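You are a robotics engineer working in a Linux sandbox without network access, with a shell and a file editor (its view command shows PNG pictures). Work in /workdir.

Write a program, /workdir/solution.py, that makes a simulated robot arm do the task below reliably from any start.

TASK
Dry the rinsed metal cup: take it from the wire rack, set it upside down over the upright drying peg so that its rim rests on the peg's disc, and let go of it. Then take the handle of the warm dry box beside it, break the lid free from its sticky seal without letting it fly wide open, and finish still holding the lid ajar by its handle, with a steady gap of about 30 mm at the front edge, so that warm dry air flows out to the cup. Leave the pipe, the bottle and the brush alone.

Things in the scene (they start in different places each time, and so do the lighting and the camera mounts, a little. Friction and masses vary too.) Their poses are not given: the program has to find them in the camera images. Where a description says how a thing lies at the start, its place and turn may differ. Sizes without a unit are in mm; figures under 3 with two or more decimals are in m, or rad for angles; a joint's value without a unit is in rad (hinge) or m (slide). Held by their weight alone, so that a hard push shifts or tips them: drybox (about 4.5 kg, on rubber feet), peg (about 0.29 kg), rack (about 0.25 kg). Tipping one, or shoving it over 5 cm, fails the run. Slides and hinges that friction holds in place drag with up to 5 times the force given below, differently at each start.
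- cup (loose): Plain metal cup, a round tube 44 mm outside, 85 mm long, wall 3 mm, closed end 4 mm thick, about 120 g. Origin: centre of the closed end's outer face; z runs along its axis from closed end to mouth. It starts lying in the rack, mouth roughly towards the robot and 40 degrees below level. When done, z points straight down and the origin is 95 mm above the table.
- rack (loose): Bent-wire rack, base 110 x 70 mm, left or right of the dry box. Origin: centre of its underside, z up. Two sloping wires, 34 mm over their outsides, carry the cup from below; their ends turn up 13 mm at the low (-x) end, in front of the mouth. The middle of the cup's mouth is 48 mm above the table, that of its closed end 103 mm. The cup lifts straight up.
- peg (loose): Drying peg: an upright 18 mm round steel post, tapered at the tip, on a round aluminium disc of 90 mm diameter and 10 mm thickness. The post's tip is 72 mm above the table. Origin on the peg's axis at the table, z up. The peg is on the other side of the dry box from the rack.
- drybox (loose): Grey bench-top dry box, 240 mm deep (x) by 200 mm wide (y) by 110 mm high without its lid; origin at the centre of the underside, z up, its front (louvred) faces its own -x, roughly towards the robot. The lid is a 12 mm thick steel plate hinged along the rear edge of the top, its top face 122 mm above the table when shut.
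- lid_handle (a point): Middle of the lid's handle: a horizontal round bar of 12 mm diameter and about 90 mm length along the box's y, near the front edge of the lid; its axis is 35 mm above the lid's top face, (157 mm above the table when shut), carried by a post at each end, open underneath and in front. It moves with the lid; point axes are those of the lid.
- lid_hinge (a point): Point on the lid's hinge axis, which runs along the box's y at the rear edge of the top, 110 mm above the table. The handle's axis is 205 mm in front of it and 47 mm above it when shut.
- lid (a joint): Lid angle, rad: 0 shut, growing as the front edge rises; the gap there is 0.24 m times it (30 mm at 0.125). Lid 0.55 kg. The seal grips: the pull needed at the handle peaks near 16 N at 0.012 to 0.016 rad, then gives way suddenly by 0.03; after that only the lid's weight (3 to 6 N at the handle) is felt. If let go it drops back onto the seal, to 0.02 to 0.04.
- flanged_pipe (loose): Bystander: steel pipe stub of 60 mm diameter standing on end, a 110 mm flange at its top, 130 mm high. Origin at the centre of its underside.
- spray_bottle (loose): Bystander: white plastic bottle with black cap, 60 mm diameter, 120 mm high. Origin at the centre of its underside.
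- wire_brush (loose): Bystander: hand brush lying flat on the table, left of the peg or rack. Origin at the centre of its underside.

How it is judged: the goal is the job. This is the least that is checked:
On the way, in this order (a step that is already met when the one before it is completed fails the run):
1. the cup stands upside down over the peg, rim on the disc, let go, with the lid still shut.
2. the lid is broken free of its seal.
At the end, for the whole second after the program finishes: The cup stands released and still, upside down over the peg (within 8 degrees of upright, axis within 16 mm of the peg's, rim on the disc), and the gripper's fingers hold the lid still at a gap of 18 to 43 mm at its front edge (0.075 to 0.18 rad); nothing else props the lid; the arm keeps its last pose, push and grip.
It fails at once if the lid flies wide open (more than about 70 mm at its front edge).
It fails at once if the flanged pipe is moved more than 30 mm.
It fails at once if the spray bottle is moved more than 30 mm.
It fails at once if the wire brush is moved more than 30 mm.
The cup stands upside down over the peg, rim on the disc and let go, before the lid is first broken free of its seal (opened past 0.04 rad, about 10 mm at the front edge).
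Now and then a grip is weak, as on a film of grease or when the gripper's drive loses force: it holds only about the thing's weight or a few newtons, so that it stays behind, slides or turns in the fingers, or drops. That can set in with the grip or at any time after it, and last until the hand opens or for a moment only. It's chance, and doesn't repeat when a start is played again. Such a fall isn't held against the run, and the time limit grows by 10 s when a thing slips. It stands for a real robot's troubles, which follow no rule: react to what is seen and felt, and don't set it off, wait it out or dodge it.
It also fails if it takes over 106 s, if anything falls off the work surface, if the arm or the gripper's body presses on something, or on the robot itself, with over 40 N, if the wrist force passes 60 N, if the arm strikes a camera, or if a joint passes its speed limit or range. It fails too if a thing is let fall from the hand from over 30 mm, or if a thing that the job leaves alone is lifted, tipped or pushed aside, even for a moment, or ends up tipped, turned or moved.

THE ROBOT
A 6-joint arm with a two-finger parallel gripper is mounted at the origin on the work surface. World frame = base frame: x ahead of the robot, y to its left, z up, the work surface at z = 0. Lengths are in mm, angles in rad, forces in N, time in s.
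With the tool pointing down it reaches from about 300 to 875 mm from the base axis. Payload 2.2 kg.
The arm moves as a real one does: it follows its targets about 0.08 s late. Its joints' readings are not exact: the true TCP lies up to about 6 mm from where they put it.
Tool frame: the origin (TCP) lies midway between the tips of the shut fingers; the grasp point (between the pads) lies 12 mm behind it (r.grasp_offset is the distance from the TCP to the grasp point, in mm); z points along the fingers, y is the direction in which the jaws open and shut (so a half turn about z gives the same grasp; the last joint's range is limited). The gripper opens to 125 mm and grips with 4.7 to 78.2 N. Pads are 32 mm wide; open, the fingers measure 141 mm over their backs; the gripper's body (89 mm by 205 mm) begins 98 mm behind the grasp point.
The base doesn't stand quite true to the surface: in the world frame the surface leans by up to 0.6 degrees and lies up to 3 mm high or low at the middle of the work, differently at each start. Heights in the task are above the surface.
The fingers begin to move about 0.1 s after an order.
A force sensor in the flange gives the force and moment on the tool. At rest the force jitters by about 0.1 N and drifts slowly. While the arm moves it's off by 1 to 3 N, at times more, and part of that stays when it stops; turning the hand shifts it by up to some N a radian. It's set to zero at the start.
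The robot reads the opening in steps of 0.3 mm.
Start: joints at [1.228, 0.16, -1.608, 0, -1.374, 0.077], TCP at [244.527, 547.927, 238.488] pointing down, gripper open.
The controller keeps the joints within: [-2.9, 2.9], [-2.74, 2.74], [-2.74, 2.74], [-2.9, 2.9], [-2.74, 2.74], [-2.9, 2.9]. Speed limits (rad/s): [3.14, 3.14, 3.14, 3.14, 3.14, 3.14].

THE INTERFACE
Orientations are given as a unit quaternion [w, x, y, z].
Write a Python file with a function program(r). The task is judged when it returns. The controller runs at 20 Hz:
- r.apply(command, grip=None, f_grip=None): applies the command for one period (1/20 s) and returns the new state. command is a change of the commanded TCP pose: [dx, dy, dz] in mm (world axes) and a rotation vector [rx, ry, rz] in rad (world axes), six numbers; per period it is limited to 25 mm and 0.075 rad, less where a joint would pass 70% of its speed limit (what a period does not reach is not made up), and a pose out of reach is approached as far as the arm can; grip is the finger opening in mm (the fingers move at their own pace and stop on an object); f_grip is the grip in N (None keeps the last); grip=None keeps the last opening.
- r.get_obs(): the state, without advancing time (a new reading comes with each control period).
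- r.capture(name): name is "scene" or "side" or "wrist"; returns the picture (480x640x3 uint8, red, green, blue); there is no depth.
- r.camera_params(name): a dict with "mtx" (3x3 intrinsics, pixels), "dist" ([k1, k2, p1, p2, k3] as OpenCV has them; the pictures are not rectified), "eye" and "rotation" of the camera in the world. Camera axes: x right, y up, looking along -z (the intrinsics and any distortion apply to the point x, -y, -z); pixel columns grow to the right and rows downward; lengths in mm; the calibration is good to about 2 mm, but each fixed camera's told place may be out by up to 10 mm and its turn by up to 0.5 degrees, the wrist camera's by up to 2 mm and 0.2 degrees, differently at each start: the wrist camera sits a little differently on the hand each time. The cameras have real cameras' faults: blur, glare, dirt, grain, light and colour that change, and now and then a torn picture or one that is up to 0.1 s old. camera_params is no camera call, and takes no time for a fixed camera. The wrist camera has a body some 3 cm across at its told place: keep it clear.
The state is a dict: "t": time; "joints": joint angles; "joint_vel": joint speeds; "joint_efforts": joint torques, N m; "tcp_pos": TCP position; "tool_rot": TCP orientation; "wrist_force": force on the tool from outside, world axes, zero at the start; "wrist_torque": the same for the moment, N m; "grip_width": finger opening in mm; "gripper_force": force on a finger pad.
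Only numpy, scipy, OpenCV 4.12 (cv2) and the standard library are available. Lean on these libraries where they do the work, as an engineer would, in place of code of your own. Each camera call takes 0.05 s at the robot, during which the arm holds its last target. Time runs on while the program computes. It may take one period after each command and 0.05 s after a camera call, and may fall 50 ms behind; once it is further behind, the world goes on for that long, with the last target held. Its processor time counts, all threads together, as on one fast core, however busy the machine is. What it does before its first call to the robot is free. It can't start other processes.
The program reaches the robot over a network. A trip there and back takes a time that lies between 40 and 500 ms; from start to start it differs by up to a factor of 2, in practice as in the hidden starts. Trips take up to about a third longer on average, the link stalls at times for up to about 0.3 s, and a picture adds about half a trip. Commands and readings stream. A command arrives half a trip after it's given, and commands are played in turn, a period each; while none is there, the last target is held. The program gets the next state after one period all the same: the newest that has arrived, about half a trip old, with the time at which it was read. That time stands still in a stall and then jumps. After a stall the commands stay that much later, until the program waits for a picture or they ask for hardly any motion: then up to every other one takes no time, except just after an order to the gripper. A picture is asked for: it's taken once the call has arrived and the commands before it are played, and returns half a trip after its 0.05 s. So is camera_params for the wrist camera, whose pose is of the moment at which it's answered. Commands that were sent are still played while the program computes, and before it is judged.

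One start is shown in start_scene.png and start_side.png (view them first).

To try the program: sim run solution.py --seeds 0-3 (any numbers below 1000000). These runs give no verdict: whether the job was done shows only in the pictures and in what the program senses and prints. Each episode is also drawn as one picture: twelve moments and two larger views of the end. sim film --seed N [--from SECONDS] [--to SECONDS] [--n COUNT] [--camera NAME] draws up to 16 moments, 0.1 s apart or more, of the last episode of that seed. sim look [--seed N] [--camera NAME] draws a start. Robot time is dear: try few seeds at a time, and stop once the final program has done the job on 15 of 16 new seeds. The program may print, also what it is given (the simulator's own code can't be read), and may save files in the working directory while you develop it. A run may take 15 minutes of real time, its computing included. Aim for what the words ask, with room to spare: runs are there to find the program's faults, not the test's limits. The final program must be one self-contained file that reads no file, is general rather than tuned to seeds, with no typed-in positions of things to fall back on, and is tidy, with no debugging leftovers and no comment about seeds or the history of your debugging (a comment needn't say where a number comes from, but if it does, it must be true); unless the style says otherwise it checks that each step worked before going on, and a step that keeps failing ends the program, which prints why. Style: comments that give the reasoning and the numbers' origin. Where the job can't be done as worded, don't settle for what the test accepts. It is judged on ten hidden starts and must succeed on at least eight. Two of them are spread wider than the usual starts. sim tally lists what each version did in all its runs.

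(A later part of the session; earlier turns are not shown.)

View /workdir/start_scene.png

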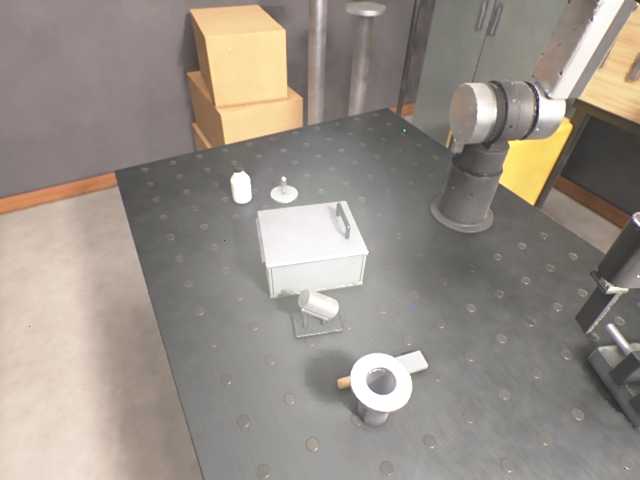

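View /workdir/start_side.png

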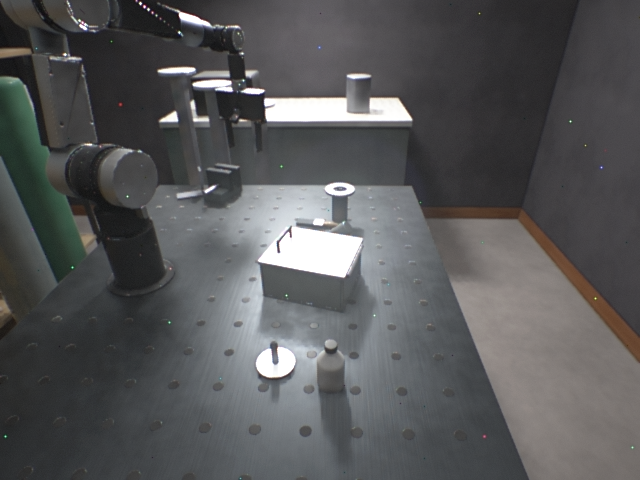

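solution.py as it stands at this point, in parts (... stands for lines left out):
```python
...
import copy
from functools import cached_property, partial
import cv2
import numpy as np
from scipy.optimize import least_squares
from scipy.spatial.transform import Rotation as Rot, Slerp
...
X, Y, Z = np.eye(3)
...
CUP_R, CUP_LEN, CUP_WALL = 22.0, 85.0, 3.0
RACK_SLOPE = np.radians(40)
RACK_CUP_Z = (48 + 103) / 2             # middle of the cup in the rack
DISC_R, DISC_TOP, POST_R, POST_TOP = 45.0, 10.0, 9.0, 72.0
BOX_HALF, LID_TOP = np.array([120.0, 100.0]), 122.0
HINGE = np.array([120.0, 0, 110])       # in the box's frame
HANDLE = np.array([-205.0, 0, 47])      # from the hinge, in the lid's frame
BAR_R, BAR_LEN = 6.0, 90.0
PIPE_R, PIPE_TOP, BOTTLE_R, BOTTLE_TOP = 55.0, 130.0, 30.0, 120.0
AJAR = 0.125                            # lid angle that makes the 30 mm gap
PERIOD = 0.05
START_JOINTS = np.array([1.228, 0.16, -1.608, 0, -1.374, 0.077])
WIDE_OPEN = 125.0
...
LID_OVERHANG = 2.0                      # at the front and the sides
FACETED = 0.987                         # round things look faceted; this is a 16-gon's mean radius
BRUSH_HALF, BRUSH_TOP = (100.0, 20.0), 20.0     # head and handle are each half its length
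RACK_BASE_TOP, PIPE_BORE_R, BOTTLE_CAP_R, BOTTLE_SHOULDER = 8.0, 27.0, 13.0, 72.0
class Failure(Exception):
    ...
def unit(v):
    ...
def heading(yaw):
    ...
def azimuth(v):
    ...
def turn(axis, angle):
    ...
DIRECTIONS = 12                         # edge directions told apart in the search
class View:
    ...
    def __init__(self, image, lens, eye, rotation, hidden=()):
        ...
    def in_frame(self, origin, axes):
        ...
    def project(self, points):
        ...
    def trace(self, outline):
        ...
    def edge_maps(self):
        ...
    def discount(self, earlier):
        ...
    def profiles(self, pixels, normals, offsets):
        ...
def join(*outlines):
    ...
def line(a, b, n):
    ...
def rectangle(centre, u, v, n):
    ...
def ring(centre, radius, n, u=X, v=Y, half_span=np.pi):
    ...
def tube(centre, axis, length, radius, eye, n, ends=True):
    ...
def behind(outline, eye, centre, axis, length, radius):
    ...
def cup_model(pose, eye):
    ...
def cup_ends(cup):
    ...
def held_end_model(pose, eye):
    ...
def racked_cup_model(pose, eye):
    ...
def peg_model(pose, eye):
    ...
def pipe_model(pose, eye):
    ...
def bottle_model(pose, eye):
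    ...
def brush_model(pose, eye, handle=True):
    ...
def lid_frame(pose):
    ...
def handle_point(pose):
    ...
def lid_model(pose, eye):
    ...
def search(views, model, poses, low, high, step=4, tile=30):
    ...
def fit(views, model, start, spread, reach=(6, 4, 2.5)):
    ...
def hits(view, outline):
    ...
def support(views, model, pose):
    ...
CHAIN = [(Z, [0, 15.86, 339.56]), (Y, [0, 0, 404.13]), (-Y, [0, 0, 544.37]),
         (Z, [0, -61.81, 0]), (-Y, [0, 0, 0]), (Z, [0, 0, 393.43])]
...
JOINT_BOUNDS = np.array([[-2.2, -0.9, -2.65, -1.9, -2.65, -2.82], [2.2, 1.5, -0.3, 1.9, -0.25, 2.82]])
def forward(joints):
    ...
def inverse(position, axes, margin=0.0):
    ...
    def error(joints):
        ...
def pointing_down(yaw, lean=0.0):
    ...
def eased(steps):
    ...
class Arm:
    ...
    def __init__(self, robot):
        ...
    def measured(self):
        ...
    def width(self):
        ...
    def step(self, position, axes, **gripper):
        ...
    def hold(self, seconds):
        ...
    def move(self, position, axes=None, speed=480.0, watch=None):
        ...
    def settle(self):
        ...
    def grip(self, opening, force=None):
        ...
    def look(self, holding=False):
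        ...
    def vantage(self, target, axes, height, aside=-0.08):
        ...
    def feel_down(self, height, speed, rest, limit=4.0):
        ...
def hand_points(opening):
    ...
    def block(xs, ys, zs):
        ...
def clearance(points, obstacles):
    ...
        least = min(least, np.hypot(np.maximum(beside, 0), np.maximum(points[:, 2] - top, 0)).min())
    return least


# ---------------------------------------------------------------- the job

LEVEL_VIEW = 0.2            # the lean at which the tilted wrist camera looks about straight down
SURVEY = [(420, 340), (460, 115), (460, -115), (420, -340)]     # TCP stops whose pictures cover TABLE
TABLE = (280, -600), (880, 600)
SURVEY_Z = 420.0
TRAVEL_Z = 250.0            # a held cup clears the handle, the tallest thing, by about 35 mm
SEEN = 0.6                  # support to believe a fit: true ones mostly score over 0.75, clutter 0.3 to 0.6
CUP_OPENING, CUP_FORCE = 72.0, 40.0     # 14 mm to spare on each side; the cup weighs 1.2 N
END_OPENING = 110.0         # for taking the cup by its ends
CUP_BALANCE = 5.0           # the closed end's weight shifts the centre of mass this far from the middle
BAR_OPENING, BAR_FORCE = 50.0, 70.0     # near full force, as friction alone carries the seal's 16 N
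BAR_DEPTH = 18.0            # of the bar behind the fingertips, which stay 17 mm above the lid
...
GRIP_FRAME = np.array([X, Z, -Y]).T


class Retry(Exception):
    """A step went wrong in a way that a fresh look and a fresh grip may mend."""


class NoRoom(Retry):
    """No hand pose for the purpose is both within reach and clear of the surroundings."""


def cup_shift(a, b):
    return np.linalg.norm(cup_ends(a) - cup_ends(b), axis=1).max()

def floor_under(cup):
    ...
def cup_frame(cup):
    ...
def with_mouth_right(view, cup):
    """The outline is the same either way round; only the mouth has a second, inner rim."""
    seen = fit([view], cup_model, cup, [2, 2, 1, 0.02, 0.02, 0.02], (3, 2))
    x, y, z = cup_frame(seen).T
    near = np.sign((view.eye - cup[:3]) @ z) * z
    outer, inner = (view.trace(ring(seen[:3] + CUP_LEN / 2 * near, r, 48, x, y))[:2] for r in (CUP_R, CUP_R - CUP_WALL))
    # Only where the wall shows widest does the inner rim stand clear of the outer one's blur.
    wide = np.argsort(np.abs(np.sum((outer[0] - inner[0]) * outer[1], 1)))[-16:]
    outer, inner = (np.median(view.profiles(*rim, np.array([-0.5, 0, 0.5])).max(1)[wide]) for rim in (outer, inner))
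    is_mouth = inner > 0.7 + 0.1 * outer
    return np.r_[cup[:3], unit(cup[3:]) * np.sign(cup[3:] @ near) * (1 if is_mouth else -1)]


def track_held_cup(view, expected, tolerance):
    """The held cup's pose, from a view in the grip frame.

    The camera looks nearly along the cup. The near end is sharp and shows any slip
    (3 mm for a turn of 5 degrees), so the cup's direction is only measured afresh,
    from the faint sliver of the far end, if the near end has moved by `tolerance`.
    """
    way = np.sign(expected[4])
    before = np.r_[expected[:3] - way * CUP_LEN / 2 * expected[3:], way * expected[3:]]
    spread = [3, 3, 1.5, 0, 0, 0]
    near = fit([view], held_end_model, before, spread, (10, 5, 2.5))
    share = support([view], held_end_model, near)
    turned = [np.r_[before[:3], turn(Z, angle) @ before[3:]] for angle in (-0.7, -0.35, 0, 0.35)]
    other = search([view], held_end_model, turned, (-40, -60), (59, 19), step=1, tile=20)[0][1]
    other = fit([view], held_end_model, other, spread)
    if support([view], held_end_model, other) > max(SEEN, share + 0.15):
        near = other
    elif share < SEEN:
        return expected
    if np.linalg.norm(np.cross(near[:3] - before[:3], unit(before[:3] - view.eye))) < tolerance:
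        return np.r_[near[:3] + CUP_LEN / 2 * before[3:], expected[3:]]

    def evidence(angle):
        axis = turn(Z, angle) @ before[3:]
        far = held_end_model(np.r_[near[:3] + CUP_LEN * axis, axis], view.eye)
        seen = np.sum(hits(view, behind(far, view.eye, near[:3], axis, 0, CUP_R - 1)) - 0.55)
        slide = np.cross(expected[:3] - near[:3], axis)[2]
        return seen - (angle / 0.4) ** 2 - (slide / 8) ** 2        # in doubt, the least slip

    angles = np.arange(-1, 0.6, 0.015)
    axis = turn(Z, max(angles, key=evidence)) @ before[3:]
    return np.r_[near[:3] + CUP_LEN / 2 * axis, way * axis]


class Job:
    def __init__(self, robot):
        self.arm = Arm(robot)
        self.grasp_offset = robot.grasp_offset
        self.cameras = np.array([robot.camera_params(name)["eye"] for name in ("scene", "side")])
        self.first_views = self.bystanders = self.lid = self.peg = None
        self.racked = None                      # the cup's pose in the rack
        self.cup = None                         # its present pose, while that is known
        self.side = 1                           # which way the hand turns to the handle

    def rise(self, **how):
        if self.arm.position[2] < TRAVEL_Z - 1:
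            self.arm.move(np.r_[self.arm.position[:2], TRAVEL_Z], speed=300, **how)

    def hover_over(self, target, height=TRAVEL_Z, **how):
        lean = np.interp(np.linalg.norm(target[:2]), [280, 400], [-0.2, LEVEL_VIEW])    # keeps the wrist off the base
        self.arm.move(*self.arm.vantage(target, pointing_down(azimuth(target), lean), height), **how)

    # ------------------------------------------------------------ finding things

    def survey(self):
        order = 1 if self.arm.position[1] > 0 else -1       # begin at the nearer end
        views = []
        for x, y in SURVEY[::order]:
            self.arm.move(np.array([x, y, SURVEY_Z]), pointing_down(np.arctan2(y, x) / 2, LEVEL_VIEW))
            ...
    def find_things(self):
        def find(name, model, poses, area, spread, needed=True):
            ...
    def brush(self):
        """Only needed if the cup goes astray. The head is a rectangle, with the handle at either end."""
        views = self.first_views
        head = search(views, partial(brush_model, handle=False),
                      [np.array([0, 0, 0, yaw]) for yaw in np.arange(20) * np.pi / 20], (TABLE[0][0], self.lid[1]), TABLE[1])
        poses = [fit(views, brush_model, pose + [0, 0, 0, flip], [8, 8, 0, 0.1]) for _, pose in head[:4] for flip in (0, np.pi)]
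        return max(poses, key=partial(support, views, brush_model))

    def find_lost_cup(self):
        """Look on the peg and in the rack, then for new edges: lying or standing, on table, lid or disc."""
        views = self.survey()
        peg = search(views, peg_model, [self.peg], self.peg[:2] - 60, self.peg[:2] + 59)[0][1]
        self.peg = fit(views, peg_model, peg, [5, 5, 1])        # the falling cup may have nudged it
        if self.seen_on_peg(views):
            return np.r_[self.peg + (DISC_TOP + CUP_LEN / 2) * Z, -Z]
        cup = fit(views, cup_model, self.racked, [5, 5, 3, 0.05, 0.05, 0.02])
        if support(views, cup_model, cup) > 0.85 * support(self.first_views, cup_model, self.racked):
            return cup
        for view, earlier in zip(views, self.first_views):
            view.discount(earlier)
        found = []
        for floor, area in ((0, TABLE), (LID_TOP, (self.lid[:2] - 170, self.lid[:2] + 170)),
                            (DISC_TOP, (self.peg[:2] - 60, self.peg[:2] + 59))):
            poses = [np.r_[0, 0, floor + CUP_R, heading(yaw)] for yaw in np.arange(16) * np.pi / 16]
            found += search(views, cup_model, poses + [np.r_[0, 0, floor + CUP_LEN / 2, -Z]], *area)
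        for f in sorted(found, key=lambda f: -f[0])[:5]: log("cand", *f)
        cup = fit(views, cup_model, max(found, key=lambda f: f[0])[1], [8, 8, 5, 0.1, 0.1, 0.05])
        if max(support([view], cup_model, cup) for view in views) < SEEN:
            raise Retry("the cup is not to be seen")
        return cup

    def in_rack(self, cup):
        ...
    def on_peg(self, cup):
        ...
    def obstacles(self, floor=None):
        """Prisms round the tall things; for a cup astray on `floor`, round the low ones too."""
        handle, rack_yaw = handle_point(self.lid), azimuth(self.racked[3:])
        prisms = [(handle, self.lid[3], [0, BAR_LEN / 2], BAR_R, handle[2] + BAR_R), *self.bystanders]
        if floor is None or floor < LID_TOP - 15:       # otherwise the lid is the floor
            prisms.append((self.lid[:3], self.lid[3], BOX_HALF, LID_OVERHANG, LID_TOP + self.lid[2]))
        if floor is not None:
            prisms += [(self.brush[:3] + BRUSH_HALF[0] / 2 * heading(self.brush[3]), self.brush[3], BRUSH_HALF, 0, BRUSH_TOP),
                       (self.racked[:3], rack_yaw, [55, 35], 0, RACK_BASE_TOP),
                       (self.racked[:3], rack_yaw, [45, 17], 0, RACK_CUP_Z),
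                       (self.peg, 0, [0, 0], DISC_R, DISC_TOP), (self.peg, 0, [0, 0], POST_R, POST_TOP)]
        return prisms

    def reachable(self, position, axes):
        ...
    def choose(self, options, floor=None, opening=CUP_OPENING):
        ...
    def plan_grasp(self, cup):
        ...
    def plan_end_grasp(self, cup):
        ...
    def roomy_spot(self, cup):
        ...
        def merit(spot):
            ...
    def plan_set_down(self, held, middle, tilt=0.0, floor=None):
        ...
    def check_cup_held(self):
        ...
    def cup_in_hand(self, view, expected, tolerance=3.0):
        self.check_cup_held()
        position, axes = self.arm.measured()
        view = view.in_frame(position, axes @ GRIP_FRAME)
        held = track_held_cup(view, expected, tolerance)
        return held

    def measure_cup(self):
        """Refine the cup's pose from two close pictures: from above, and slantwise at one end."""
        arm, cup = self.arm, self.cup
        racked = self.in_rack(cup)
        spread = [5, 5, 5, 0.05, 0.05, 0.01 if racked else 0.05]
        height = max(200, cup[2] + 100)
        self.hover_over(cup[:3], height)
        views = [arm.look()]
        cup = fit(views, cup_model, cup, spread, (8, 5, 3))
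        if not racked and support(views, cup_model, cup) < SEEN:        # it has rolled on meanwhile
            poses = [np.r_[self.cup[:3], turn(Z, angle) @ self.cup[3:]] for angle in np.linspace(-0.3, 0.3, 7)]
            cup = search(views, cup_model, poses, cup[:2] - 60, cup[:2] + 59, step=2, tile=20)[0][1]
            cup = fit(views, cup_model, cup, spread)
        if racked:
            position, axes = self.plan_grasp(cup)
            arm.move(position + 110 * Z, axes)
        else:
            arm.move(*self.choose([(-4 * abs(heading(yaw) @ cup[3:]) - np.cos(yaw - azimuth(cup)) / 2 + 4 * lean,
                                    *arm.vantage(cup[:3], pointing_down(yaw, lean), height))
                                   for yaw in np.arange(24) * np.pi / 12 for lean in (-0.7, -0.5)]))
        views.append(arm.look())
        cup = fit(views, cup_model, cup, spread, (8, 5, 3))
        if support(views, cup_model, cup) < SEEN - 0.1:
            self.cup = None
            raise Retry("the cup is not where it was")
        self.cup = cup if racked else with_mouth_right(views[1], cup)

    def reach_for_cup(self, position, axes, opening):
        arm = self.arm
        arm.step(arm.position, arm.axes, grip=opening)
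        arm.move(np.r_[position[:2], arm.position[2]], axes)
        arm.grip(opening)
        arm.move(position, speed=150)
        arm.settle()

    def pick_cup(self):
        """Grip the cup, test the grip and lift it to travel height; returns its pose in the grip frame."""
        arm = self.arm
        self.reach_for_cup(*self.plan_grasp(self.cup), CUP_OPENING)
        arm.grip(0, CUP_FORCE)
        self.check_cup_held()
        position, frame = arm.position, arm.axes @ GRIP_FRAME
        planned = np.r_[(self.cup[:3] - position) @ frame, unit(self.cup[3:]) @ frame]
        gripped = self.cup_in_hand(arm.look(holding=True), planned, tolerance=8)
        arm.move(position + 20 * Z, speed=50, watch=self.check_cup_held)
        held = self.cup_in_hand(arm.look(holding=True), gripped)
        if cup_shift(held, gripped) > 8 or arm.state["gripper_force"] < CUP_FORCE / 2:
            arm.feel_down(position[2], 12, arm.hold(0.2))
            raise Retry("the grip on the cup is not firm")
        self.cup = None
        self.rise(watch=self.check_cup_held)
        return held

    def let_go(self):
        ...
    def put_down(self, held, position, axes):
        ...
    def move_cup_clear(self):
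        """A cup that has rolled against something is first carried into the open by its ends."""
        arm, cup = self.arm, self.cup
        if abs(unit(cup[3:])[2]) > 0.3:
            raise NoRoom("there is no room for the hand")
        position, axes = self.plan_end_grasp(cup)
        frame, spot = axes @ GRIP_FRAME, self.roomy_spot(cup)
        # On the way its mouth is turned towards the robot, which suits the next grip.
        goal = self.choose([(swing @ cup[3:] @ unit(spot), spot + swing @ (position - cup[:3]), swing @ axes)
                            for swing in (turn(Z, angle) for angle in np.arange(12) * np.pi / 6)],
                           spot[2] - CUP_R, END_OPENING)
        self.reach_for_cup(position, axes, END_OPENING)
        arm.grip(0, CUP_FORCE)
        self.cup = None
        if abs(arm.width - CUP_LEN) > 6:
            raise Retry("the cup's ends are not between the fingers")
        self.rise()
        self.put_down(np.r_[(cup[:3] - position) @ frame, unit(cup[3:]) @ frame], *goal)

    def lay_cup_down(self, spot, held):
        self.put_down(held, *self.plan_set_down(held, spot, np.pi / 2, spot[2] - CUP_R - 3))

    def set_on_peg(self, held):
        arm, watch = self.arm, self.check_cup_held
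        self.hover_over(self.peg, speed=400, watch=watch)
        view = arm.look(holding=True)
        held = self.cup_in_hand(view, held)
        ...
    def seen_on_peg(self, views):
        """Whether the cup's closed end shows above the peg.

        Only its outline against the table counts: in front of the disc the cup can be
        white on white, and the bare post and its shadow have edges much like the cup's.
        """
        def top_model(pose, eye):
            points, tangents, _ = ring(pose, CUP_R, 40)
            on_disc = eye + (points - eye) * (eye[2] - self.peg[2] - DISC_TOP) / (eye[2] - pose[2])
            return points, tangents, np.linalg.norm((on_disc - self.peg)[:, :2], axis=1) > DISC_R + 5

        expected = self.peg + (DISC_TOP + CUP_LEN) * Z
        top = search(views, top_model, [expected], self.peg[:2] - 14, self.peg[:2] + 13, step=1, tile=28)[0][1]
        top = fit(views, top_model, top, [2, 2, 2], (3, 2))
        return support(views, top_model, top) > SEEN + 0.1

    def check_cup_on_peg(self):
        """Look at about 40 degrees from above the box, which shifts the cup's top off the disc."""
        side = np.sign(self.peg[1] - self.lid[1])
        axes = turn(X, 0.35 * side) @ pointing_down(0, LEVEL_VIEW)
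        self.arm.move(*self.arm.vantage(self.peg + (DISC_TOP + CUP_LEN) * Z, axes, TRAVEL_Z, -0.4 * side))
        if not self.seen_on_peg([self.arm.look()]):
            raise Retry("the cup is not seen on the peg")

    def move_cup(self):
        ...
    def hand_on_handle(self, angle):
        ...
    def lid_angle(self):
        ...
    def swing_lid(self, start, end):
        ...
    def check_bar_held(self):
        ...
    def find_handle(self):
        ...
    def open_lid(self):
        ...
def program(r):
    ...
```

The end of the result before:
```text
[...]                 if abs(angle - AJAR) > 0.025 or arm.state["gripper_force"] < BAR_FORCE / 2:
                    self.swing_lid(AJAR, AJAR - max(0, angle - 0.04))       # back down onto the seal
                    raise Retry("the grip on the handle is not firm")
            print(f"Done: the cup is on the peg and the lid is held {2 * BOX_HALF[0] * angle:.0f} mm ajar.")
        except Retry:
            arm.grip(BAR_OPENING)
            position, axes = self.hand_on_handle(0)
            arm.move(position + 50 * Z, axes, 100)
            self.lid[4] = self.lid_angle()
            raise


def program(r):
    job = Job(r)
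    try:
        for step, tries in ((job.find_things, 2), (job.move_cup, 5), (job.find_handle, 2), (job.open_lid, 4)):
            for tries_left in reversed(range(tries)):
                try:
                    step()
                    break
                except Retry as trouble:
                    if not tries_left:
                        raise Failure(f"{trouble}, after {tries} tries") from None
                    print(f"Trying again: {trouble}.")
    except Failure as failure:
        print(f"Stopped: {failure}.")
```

```bash
cd /workdir; python3 - <<'E'
def rep(a,b):
    global s
    assert a in s,a
    s=s.replace(a,b)
def block(a,b,new):
    global s
    i=s.index(a); j=s.index(b,i); s=s[:i]+new+s[j:]
s=open('solution.py').read()
rep('''        for f in sorted(found, key=lambda f: -f[0])[:5]: log("cand", *f)
''','''        askew = [np.r_[self.racked[:3], turn(Z, angle) @ self.racked[3:]] for angle in np.linspace(-0.45, 0.45, 7)]
        found += search(views, cup_model, askew, *around(self.racked, 60))
''')
rep("self.peg[:2] - 60, self.peg[:2] + 59)[0][1]","*around(self.peg, 60))[0][1]")
rep('''(LID_TOP, (self.lid[:2] - 170, self.lid[:2] + 170)),
                            (DISC_TOP, (self.peg[:2] - 60, self.peg[:2] + 59))):''','''(LID_TOP, around(self.lid, 180)), (DISC_TOP, around(self.peg, 60))):''')
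rep("cup[:2] - 60, cup[:2] + 59","*around(cup, 60)")
rep("self.peg[:2] - 14, self.peg[:2] + 13","*around(self.peg, 14)")
rep('''def fit(''','''def around(pose, reach):
    """Corners for a search round a pose; the far one is pulled in so that rounding adds no tile."""
    return pose[:2] - reach, pose[:2] + reach - 1


def fit(''')
block("    def hover_over","    # ------------------------------------------------------------ finding",'''    def hover_over(self, target, height=TRAVEL_Z, **how):
        options = [(abs(lean - LEVEL_VIEW), *self.arm.vantage(target, pointing_down(azimuth(target), lean), height))
                   for lean in VIEW_LEANS]
        self.arm.move(*self.choose(options), **how)

''')
rep("SURVEY = [","VIEW_LEANS = LEVEL_VIEW + np.arange(-4, 3) * 0.15       # others to fall back on at the limits of reach\nSURVEY = [")
block("        axes = turn(X, 0.35 * side)","        if not self.seen_on_peg([",'''        top, roll = self.peg + (DISC_TOP + CUP_LEN) * Z, turn(X, 0.35 * side)
        options = [(abs(lean - LEVEL_VIEW), *self.arm.vantage(top, roll @ pointing_down(0, lean), TRAVEL_Z, -0.4 * side))
                   for lean in VIEW_LEANS]
        self.arm.move(*self.choose(options))
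''')
rep("class NoRoom(Retry)","class NoRoom(Failure)")
rep('''        held = track_held_cup(view, expected, tolerance)
        return held
''','''        return track_held_cup(view, expected, tolerance)
''')
rep('''        arm = self.arm
        self.reach_for_cup(*self.plan_grasp(self.cup), CUP_OPENING)
''','''        arm, cup = self.arm, self.cup
        self.reach_for_cup(*self.plan_grasp(cup), CUP_OPENING)
        self.cup = None
''')
rep("np.r_[(self.cup[:3] - position) @ frame, unit(self.cup[3:]) @ frame]","np.r_[(cup[:3] - position) @ frame, unit(cup[3:]) @ frame]")
rep('''            raise Retry("the grip on the cup is not firm")
        self.cup = None
''','''            self.cup = cup
            raise Retry("the grip on the cup is not firm")
''')
rep("arm.feel_down(position[2], 12, arm.hold(0.2))","arm.feel_down(position[2], 12, arm.hold(0.2))       # put it back")
block("        head = search(views, partial","        return max(poses, key=partial",'''        poses = [np.array([0, 0, 0, yaw]) for yaw in np.arange(20) * np.pi / 20]
        heads = search(views, partial(brush_model, handle=False), poses, (TABLE[0][0], self.lid[1]), TABLE[1])
        poses = [fit(views, brush_model, pose + [0, 0, 0, flip], [8, 8, 0, 0.1])
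                 for _, pose in heads[:4] for flip in (0, np.pi)]
''')
rep('''            prisms += [(self.brush[:3] + BRUSH_HALF[0] / 2 * heading(self.brush[3]), self.brush[3],''','''            brush_middle = self.brush[:3] + BRUSH_HALF[0] / 2 * heading(self.brush[3])
            prisms += [(brush_middle, self.brush[3],''')
rep('''    def lay_cup_down(self, spot, held):
''','''    def lay_cup_down(self, spot, held):
        """Put the held cup on its side with its middle at `spot`."""
''')
rep("        else:\n            arm.move(*self.choose([(-4","        else:                                   # along its axis and as slanted as the reach allows\n            arm.move(*self.choose([(-4")
rep("    is_mouth = inner > 0.7 + 0.1 * outer","    is_mouth = inner > 0.7 + 0.1 * outer        # above the grain and what is left of that blur")
open('solution.py','w').write(s)
E
python3 t6.py | tail; awk 'length>121{print FILENAME":"FNR": "length}' solution.py; grep -nE "log\(|show\(|TRACE|G\[|seed" solution.py; sim run solution.py --seeds 100-107 | tee a.txt | grep -v drawn
cat > ends2.py <<'E'
import re,sys,cv2,numpy as np
I=[]
for seed,f in re.findall(r'seed (\d+) drawn, picture: (\S+)',open(sys.argv[1]).read()):
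    im=cv2.imread(f); a=cv2.resize(im[50:225,80:255],(380,380),interpolation=cv2.INTER_CUBIC)[:,30:350]; b=cv2.resize(im[500:675,980:1155],(380,380),interpolation=cv2.INTER_CUBIC)[:,30:350]
    c=cv2.resize(im[790:1075,760:1000],(320,380),interpolation=cv2.INTER_CUBIC); t=np.hstack([a,b,c]); cv2.putText(t,seed,(10,30),0,1,(0,255,255),2); I.append(t)
I+=[I[0]*0]*(len(I)%2)
cv2.imwrite('m.jpg',np.vstack([np.hstack(I[i:i+2]) for i in range(0,len(I),2)]))
E
python3 ends2.py a.txt
```

View /workdir/m.jpg

```text
place there is no room for the hand [576.7 268. ] 0.08 [ 613. -288.    0.] [ 5.425e+02 -1.300e+02  0.000e+00  4.000e-01  0.000e+00]
Counter({'place': 1})
solution.py:222: 123
seed 100: ran (62.02 s, 3.39 s of it while the program computed)
  peaks (forces smoothed over 0.04 s; joint_speed as a share of its limit): {'wrist_N': 16.35, 'joint_speed': 0.51}
  printed:
    Trying again: the grip on the cup is not firm.
    Done: the cup is on the peg and the lid is held 30 mm ajar.
seed 101: ran (47.13 s, 3.42 s of it while the program computed)
  peaks (forces smoothed over 0.04 s; joint_speed as a share of its limit): {'wrist_N': 15.89, 'joint_speed': 0.5}
  printed:
    Done: the cup is on the peg and the lid is held 30 mm ajar.
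seed 102: ran (47.4 s, 3.33 s of it while the program computed)
  peaks (forces smoothed over 0.04 s; joint_speed as a share of its limit): {'wrist_N': 12.04, 'joint_speed': 0.57}
  printed:
    Done: the cup is on the peg and the lid is held 32 mm ajar.
seed 103: ran (55.54 s, 4.03 s of it while the program computed)
  peaks (forces smoothed over 0.04 s; joint_speed as a share of its limit): {'wrist_N': 15.59, 'joint_speed': 0.5}
  printed:
    Trying again: the cup is not seen on the peg.
    Done: the cup is on the peg and the lid is held 29 mm ajar.
seed 104: ran (45.59 s, 3.48 s of it while the program computed)
  peaks (forces smoothed over 0.04 s; joint_speed as a share of its limit): {'wrist_N': 12.84, 'joint_speed': 0.52}
  printed:
    Done: the cup is on the peg and the lid is held 30 mm ajar.
seed 105: ran (60.04 s, 4.4 s of it while the program computed)
  peaks (forces smoothed over 0.04 s; joint_speed as a share of its limit): {'wrist_N': 14.39, 'joint_speed': 0.57}
  printed:
    Trying again: the grip on the cup is not firm.
    Done: the cup is on the peg and the lid is held 30 mm ajar.
seed 106: ran (50.21 s, 4.37 s of it while the program computed)
  peaks (forces smoothed over 0.04 s; joint_speed as a share of its limit): {'wrist_N': 14.81, 'joint_speed': 0.52}
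  printed:
    Done: the cup is on the peg and the lid is held 31 mm ajar.
seed 107: ran (48.04 s, 3.84 s of it while the program computed)
  peaks (forces smoothed over 0.04 s; joint_speed as a share of its limit): {'wrist_N': 14.53, 'joint_speed': 0.51}
  printed:
    Done: the cup is on the peg and the lid is held 29 mm ajar.
8 run
```

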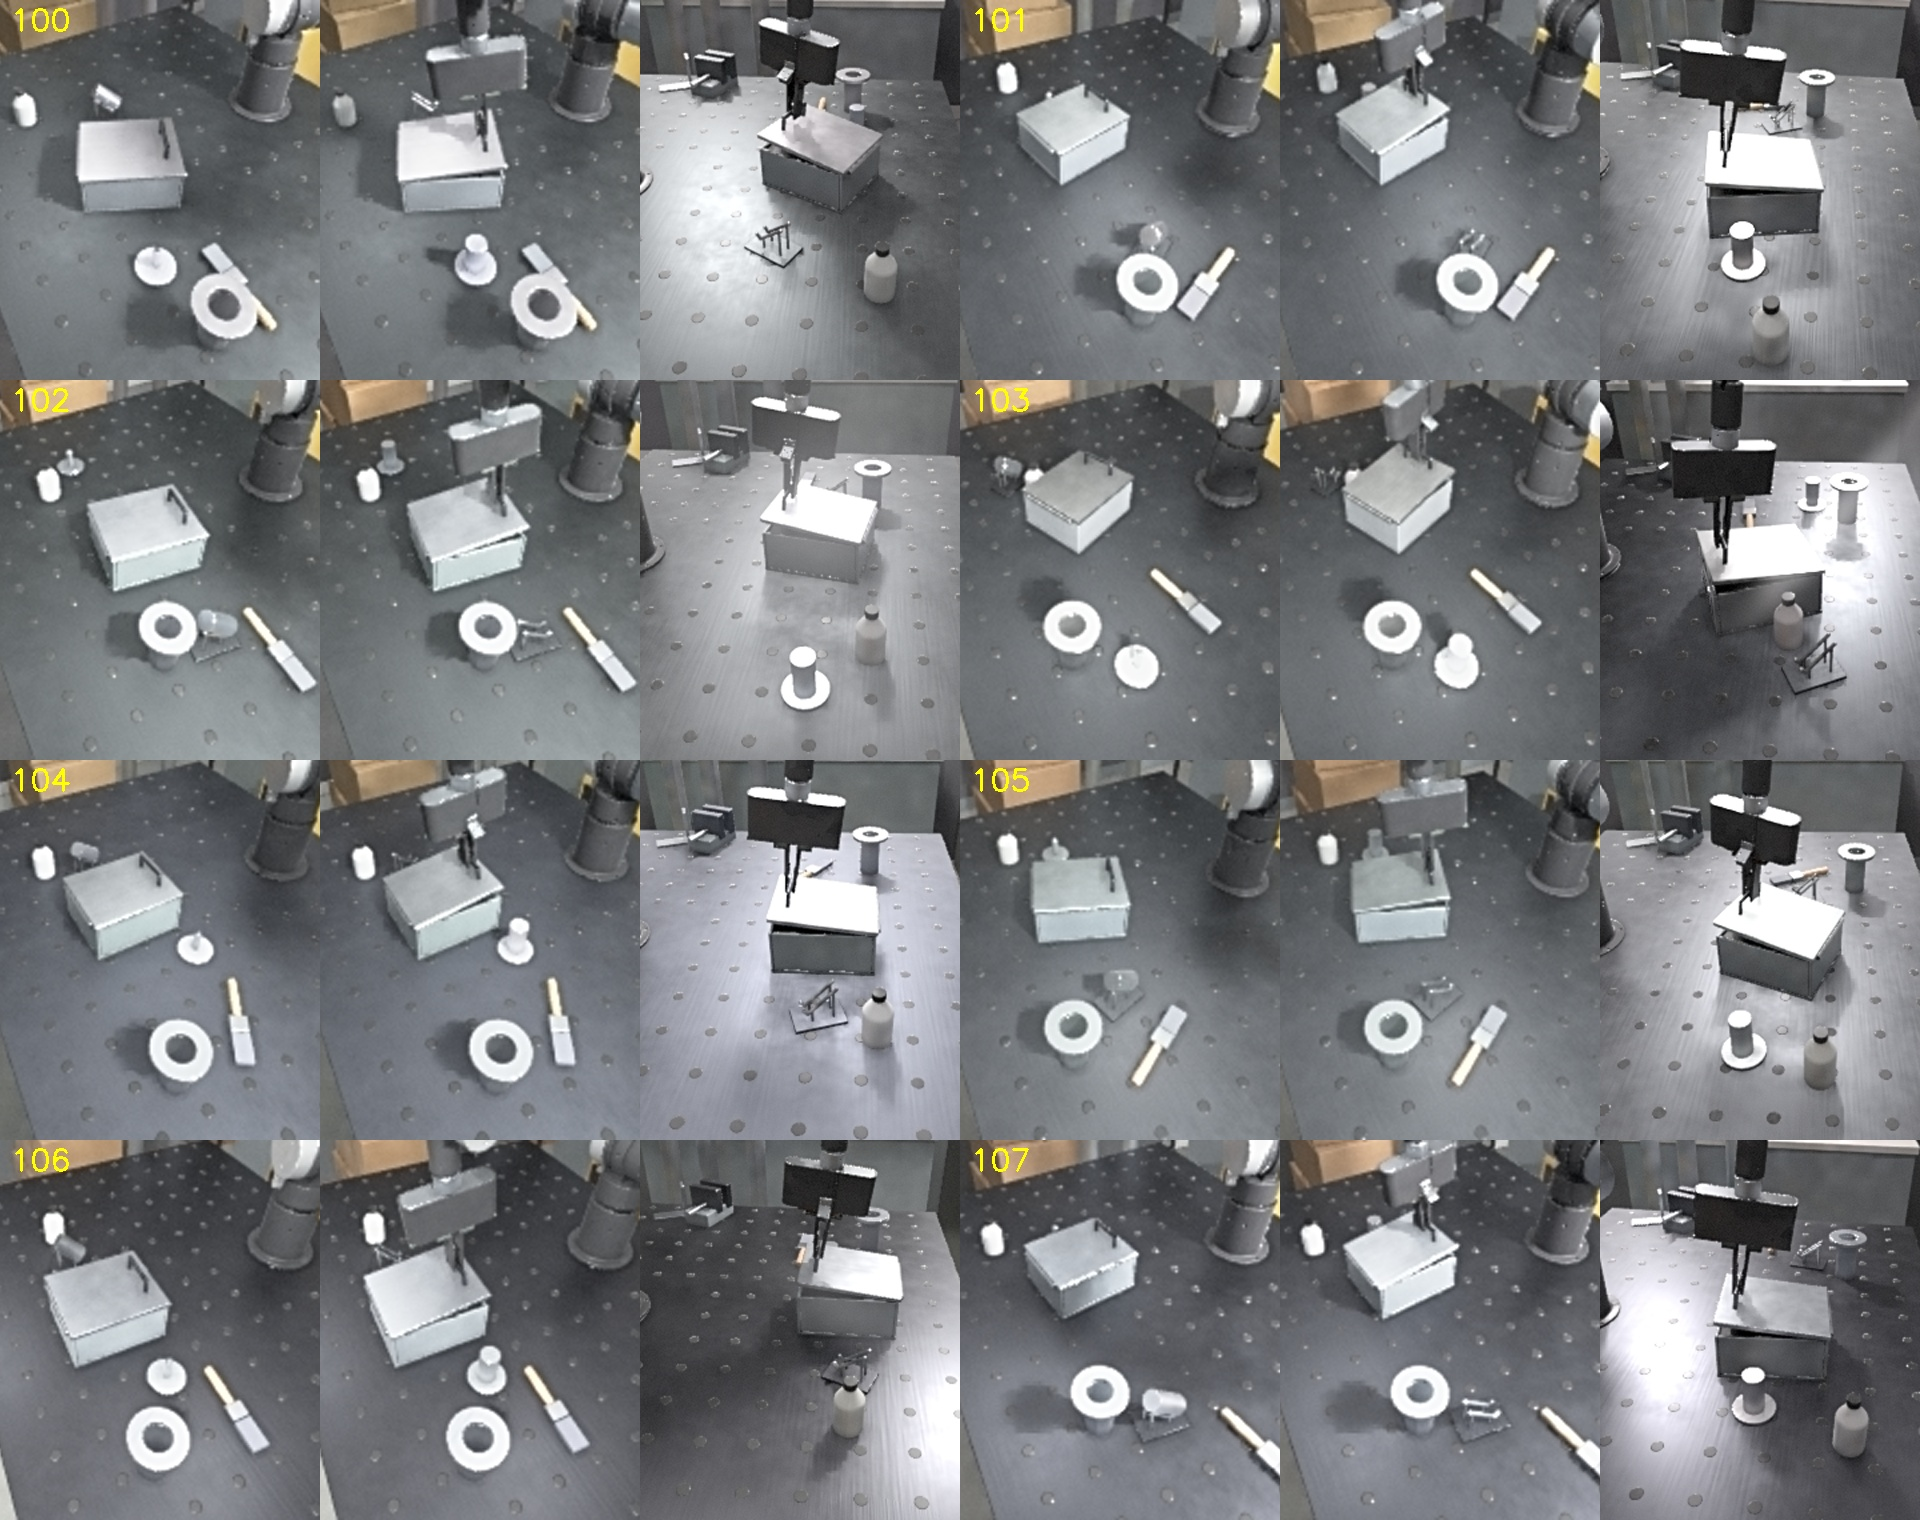

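```bash
cd /workdir; cat solution.py > probe.py; cat >> probe.py <<'E'

_t=track_held_cup
def track_held_cup(*a):
    h=_t(*a); print(h.round(2)); return h
def program(r):
    j=Job(r); j.find_things(); j.measure_cup()
    try: j.pick_cup(); print('firm')
    except Retry as e: print(e)
    print(j.arm.state['gripper_force'])
E
for s in 100 105; do sim run probe.py --seeds $s | grep -v drawn; done
```

```text
seed 100: ran (23.42 s, 4.22 s of it while the program computed)
  peaks (forces smoothed over 0.04 s; joint_speed as a share of its limit): {'wrist_N': 11.46, 'joint_speed': 0.5}
  printed:
    [-3.92 -5.28  0.4  -0.5   0.87  0.  ]
    [-3.82 -5.52  0.26 -0.5   0.87  0.  ]
    firm
    39.997791403769156
1 run
seed 105: ran (21.6 s, 3.53 s of it while the program computed)
  peaks (forces smoothed over 0.04 s; joint_speed as a share of its limit): {'wrist_N': 8.47, 'joint_speed': 0.48}
  printed:
    [-2.76 -4.51 -1.91 -0.5   0.87  0.  ]
    [-3.22 -1.95 -1.54 -0.5   0.87  0.  ]
    firm
    39.9922984549994
1 run
```

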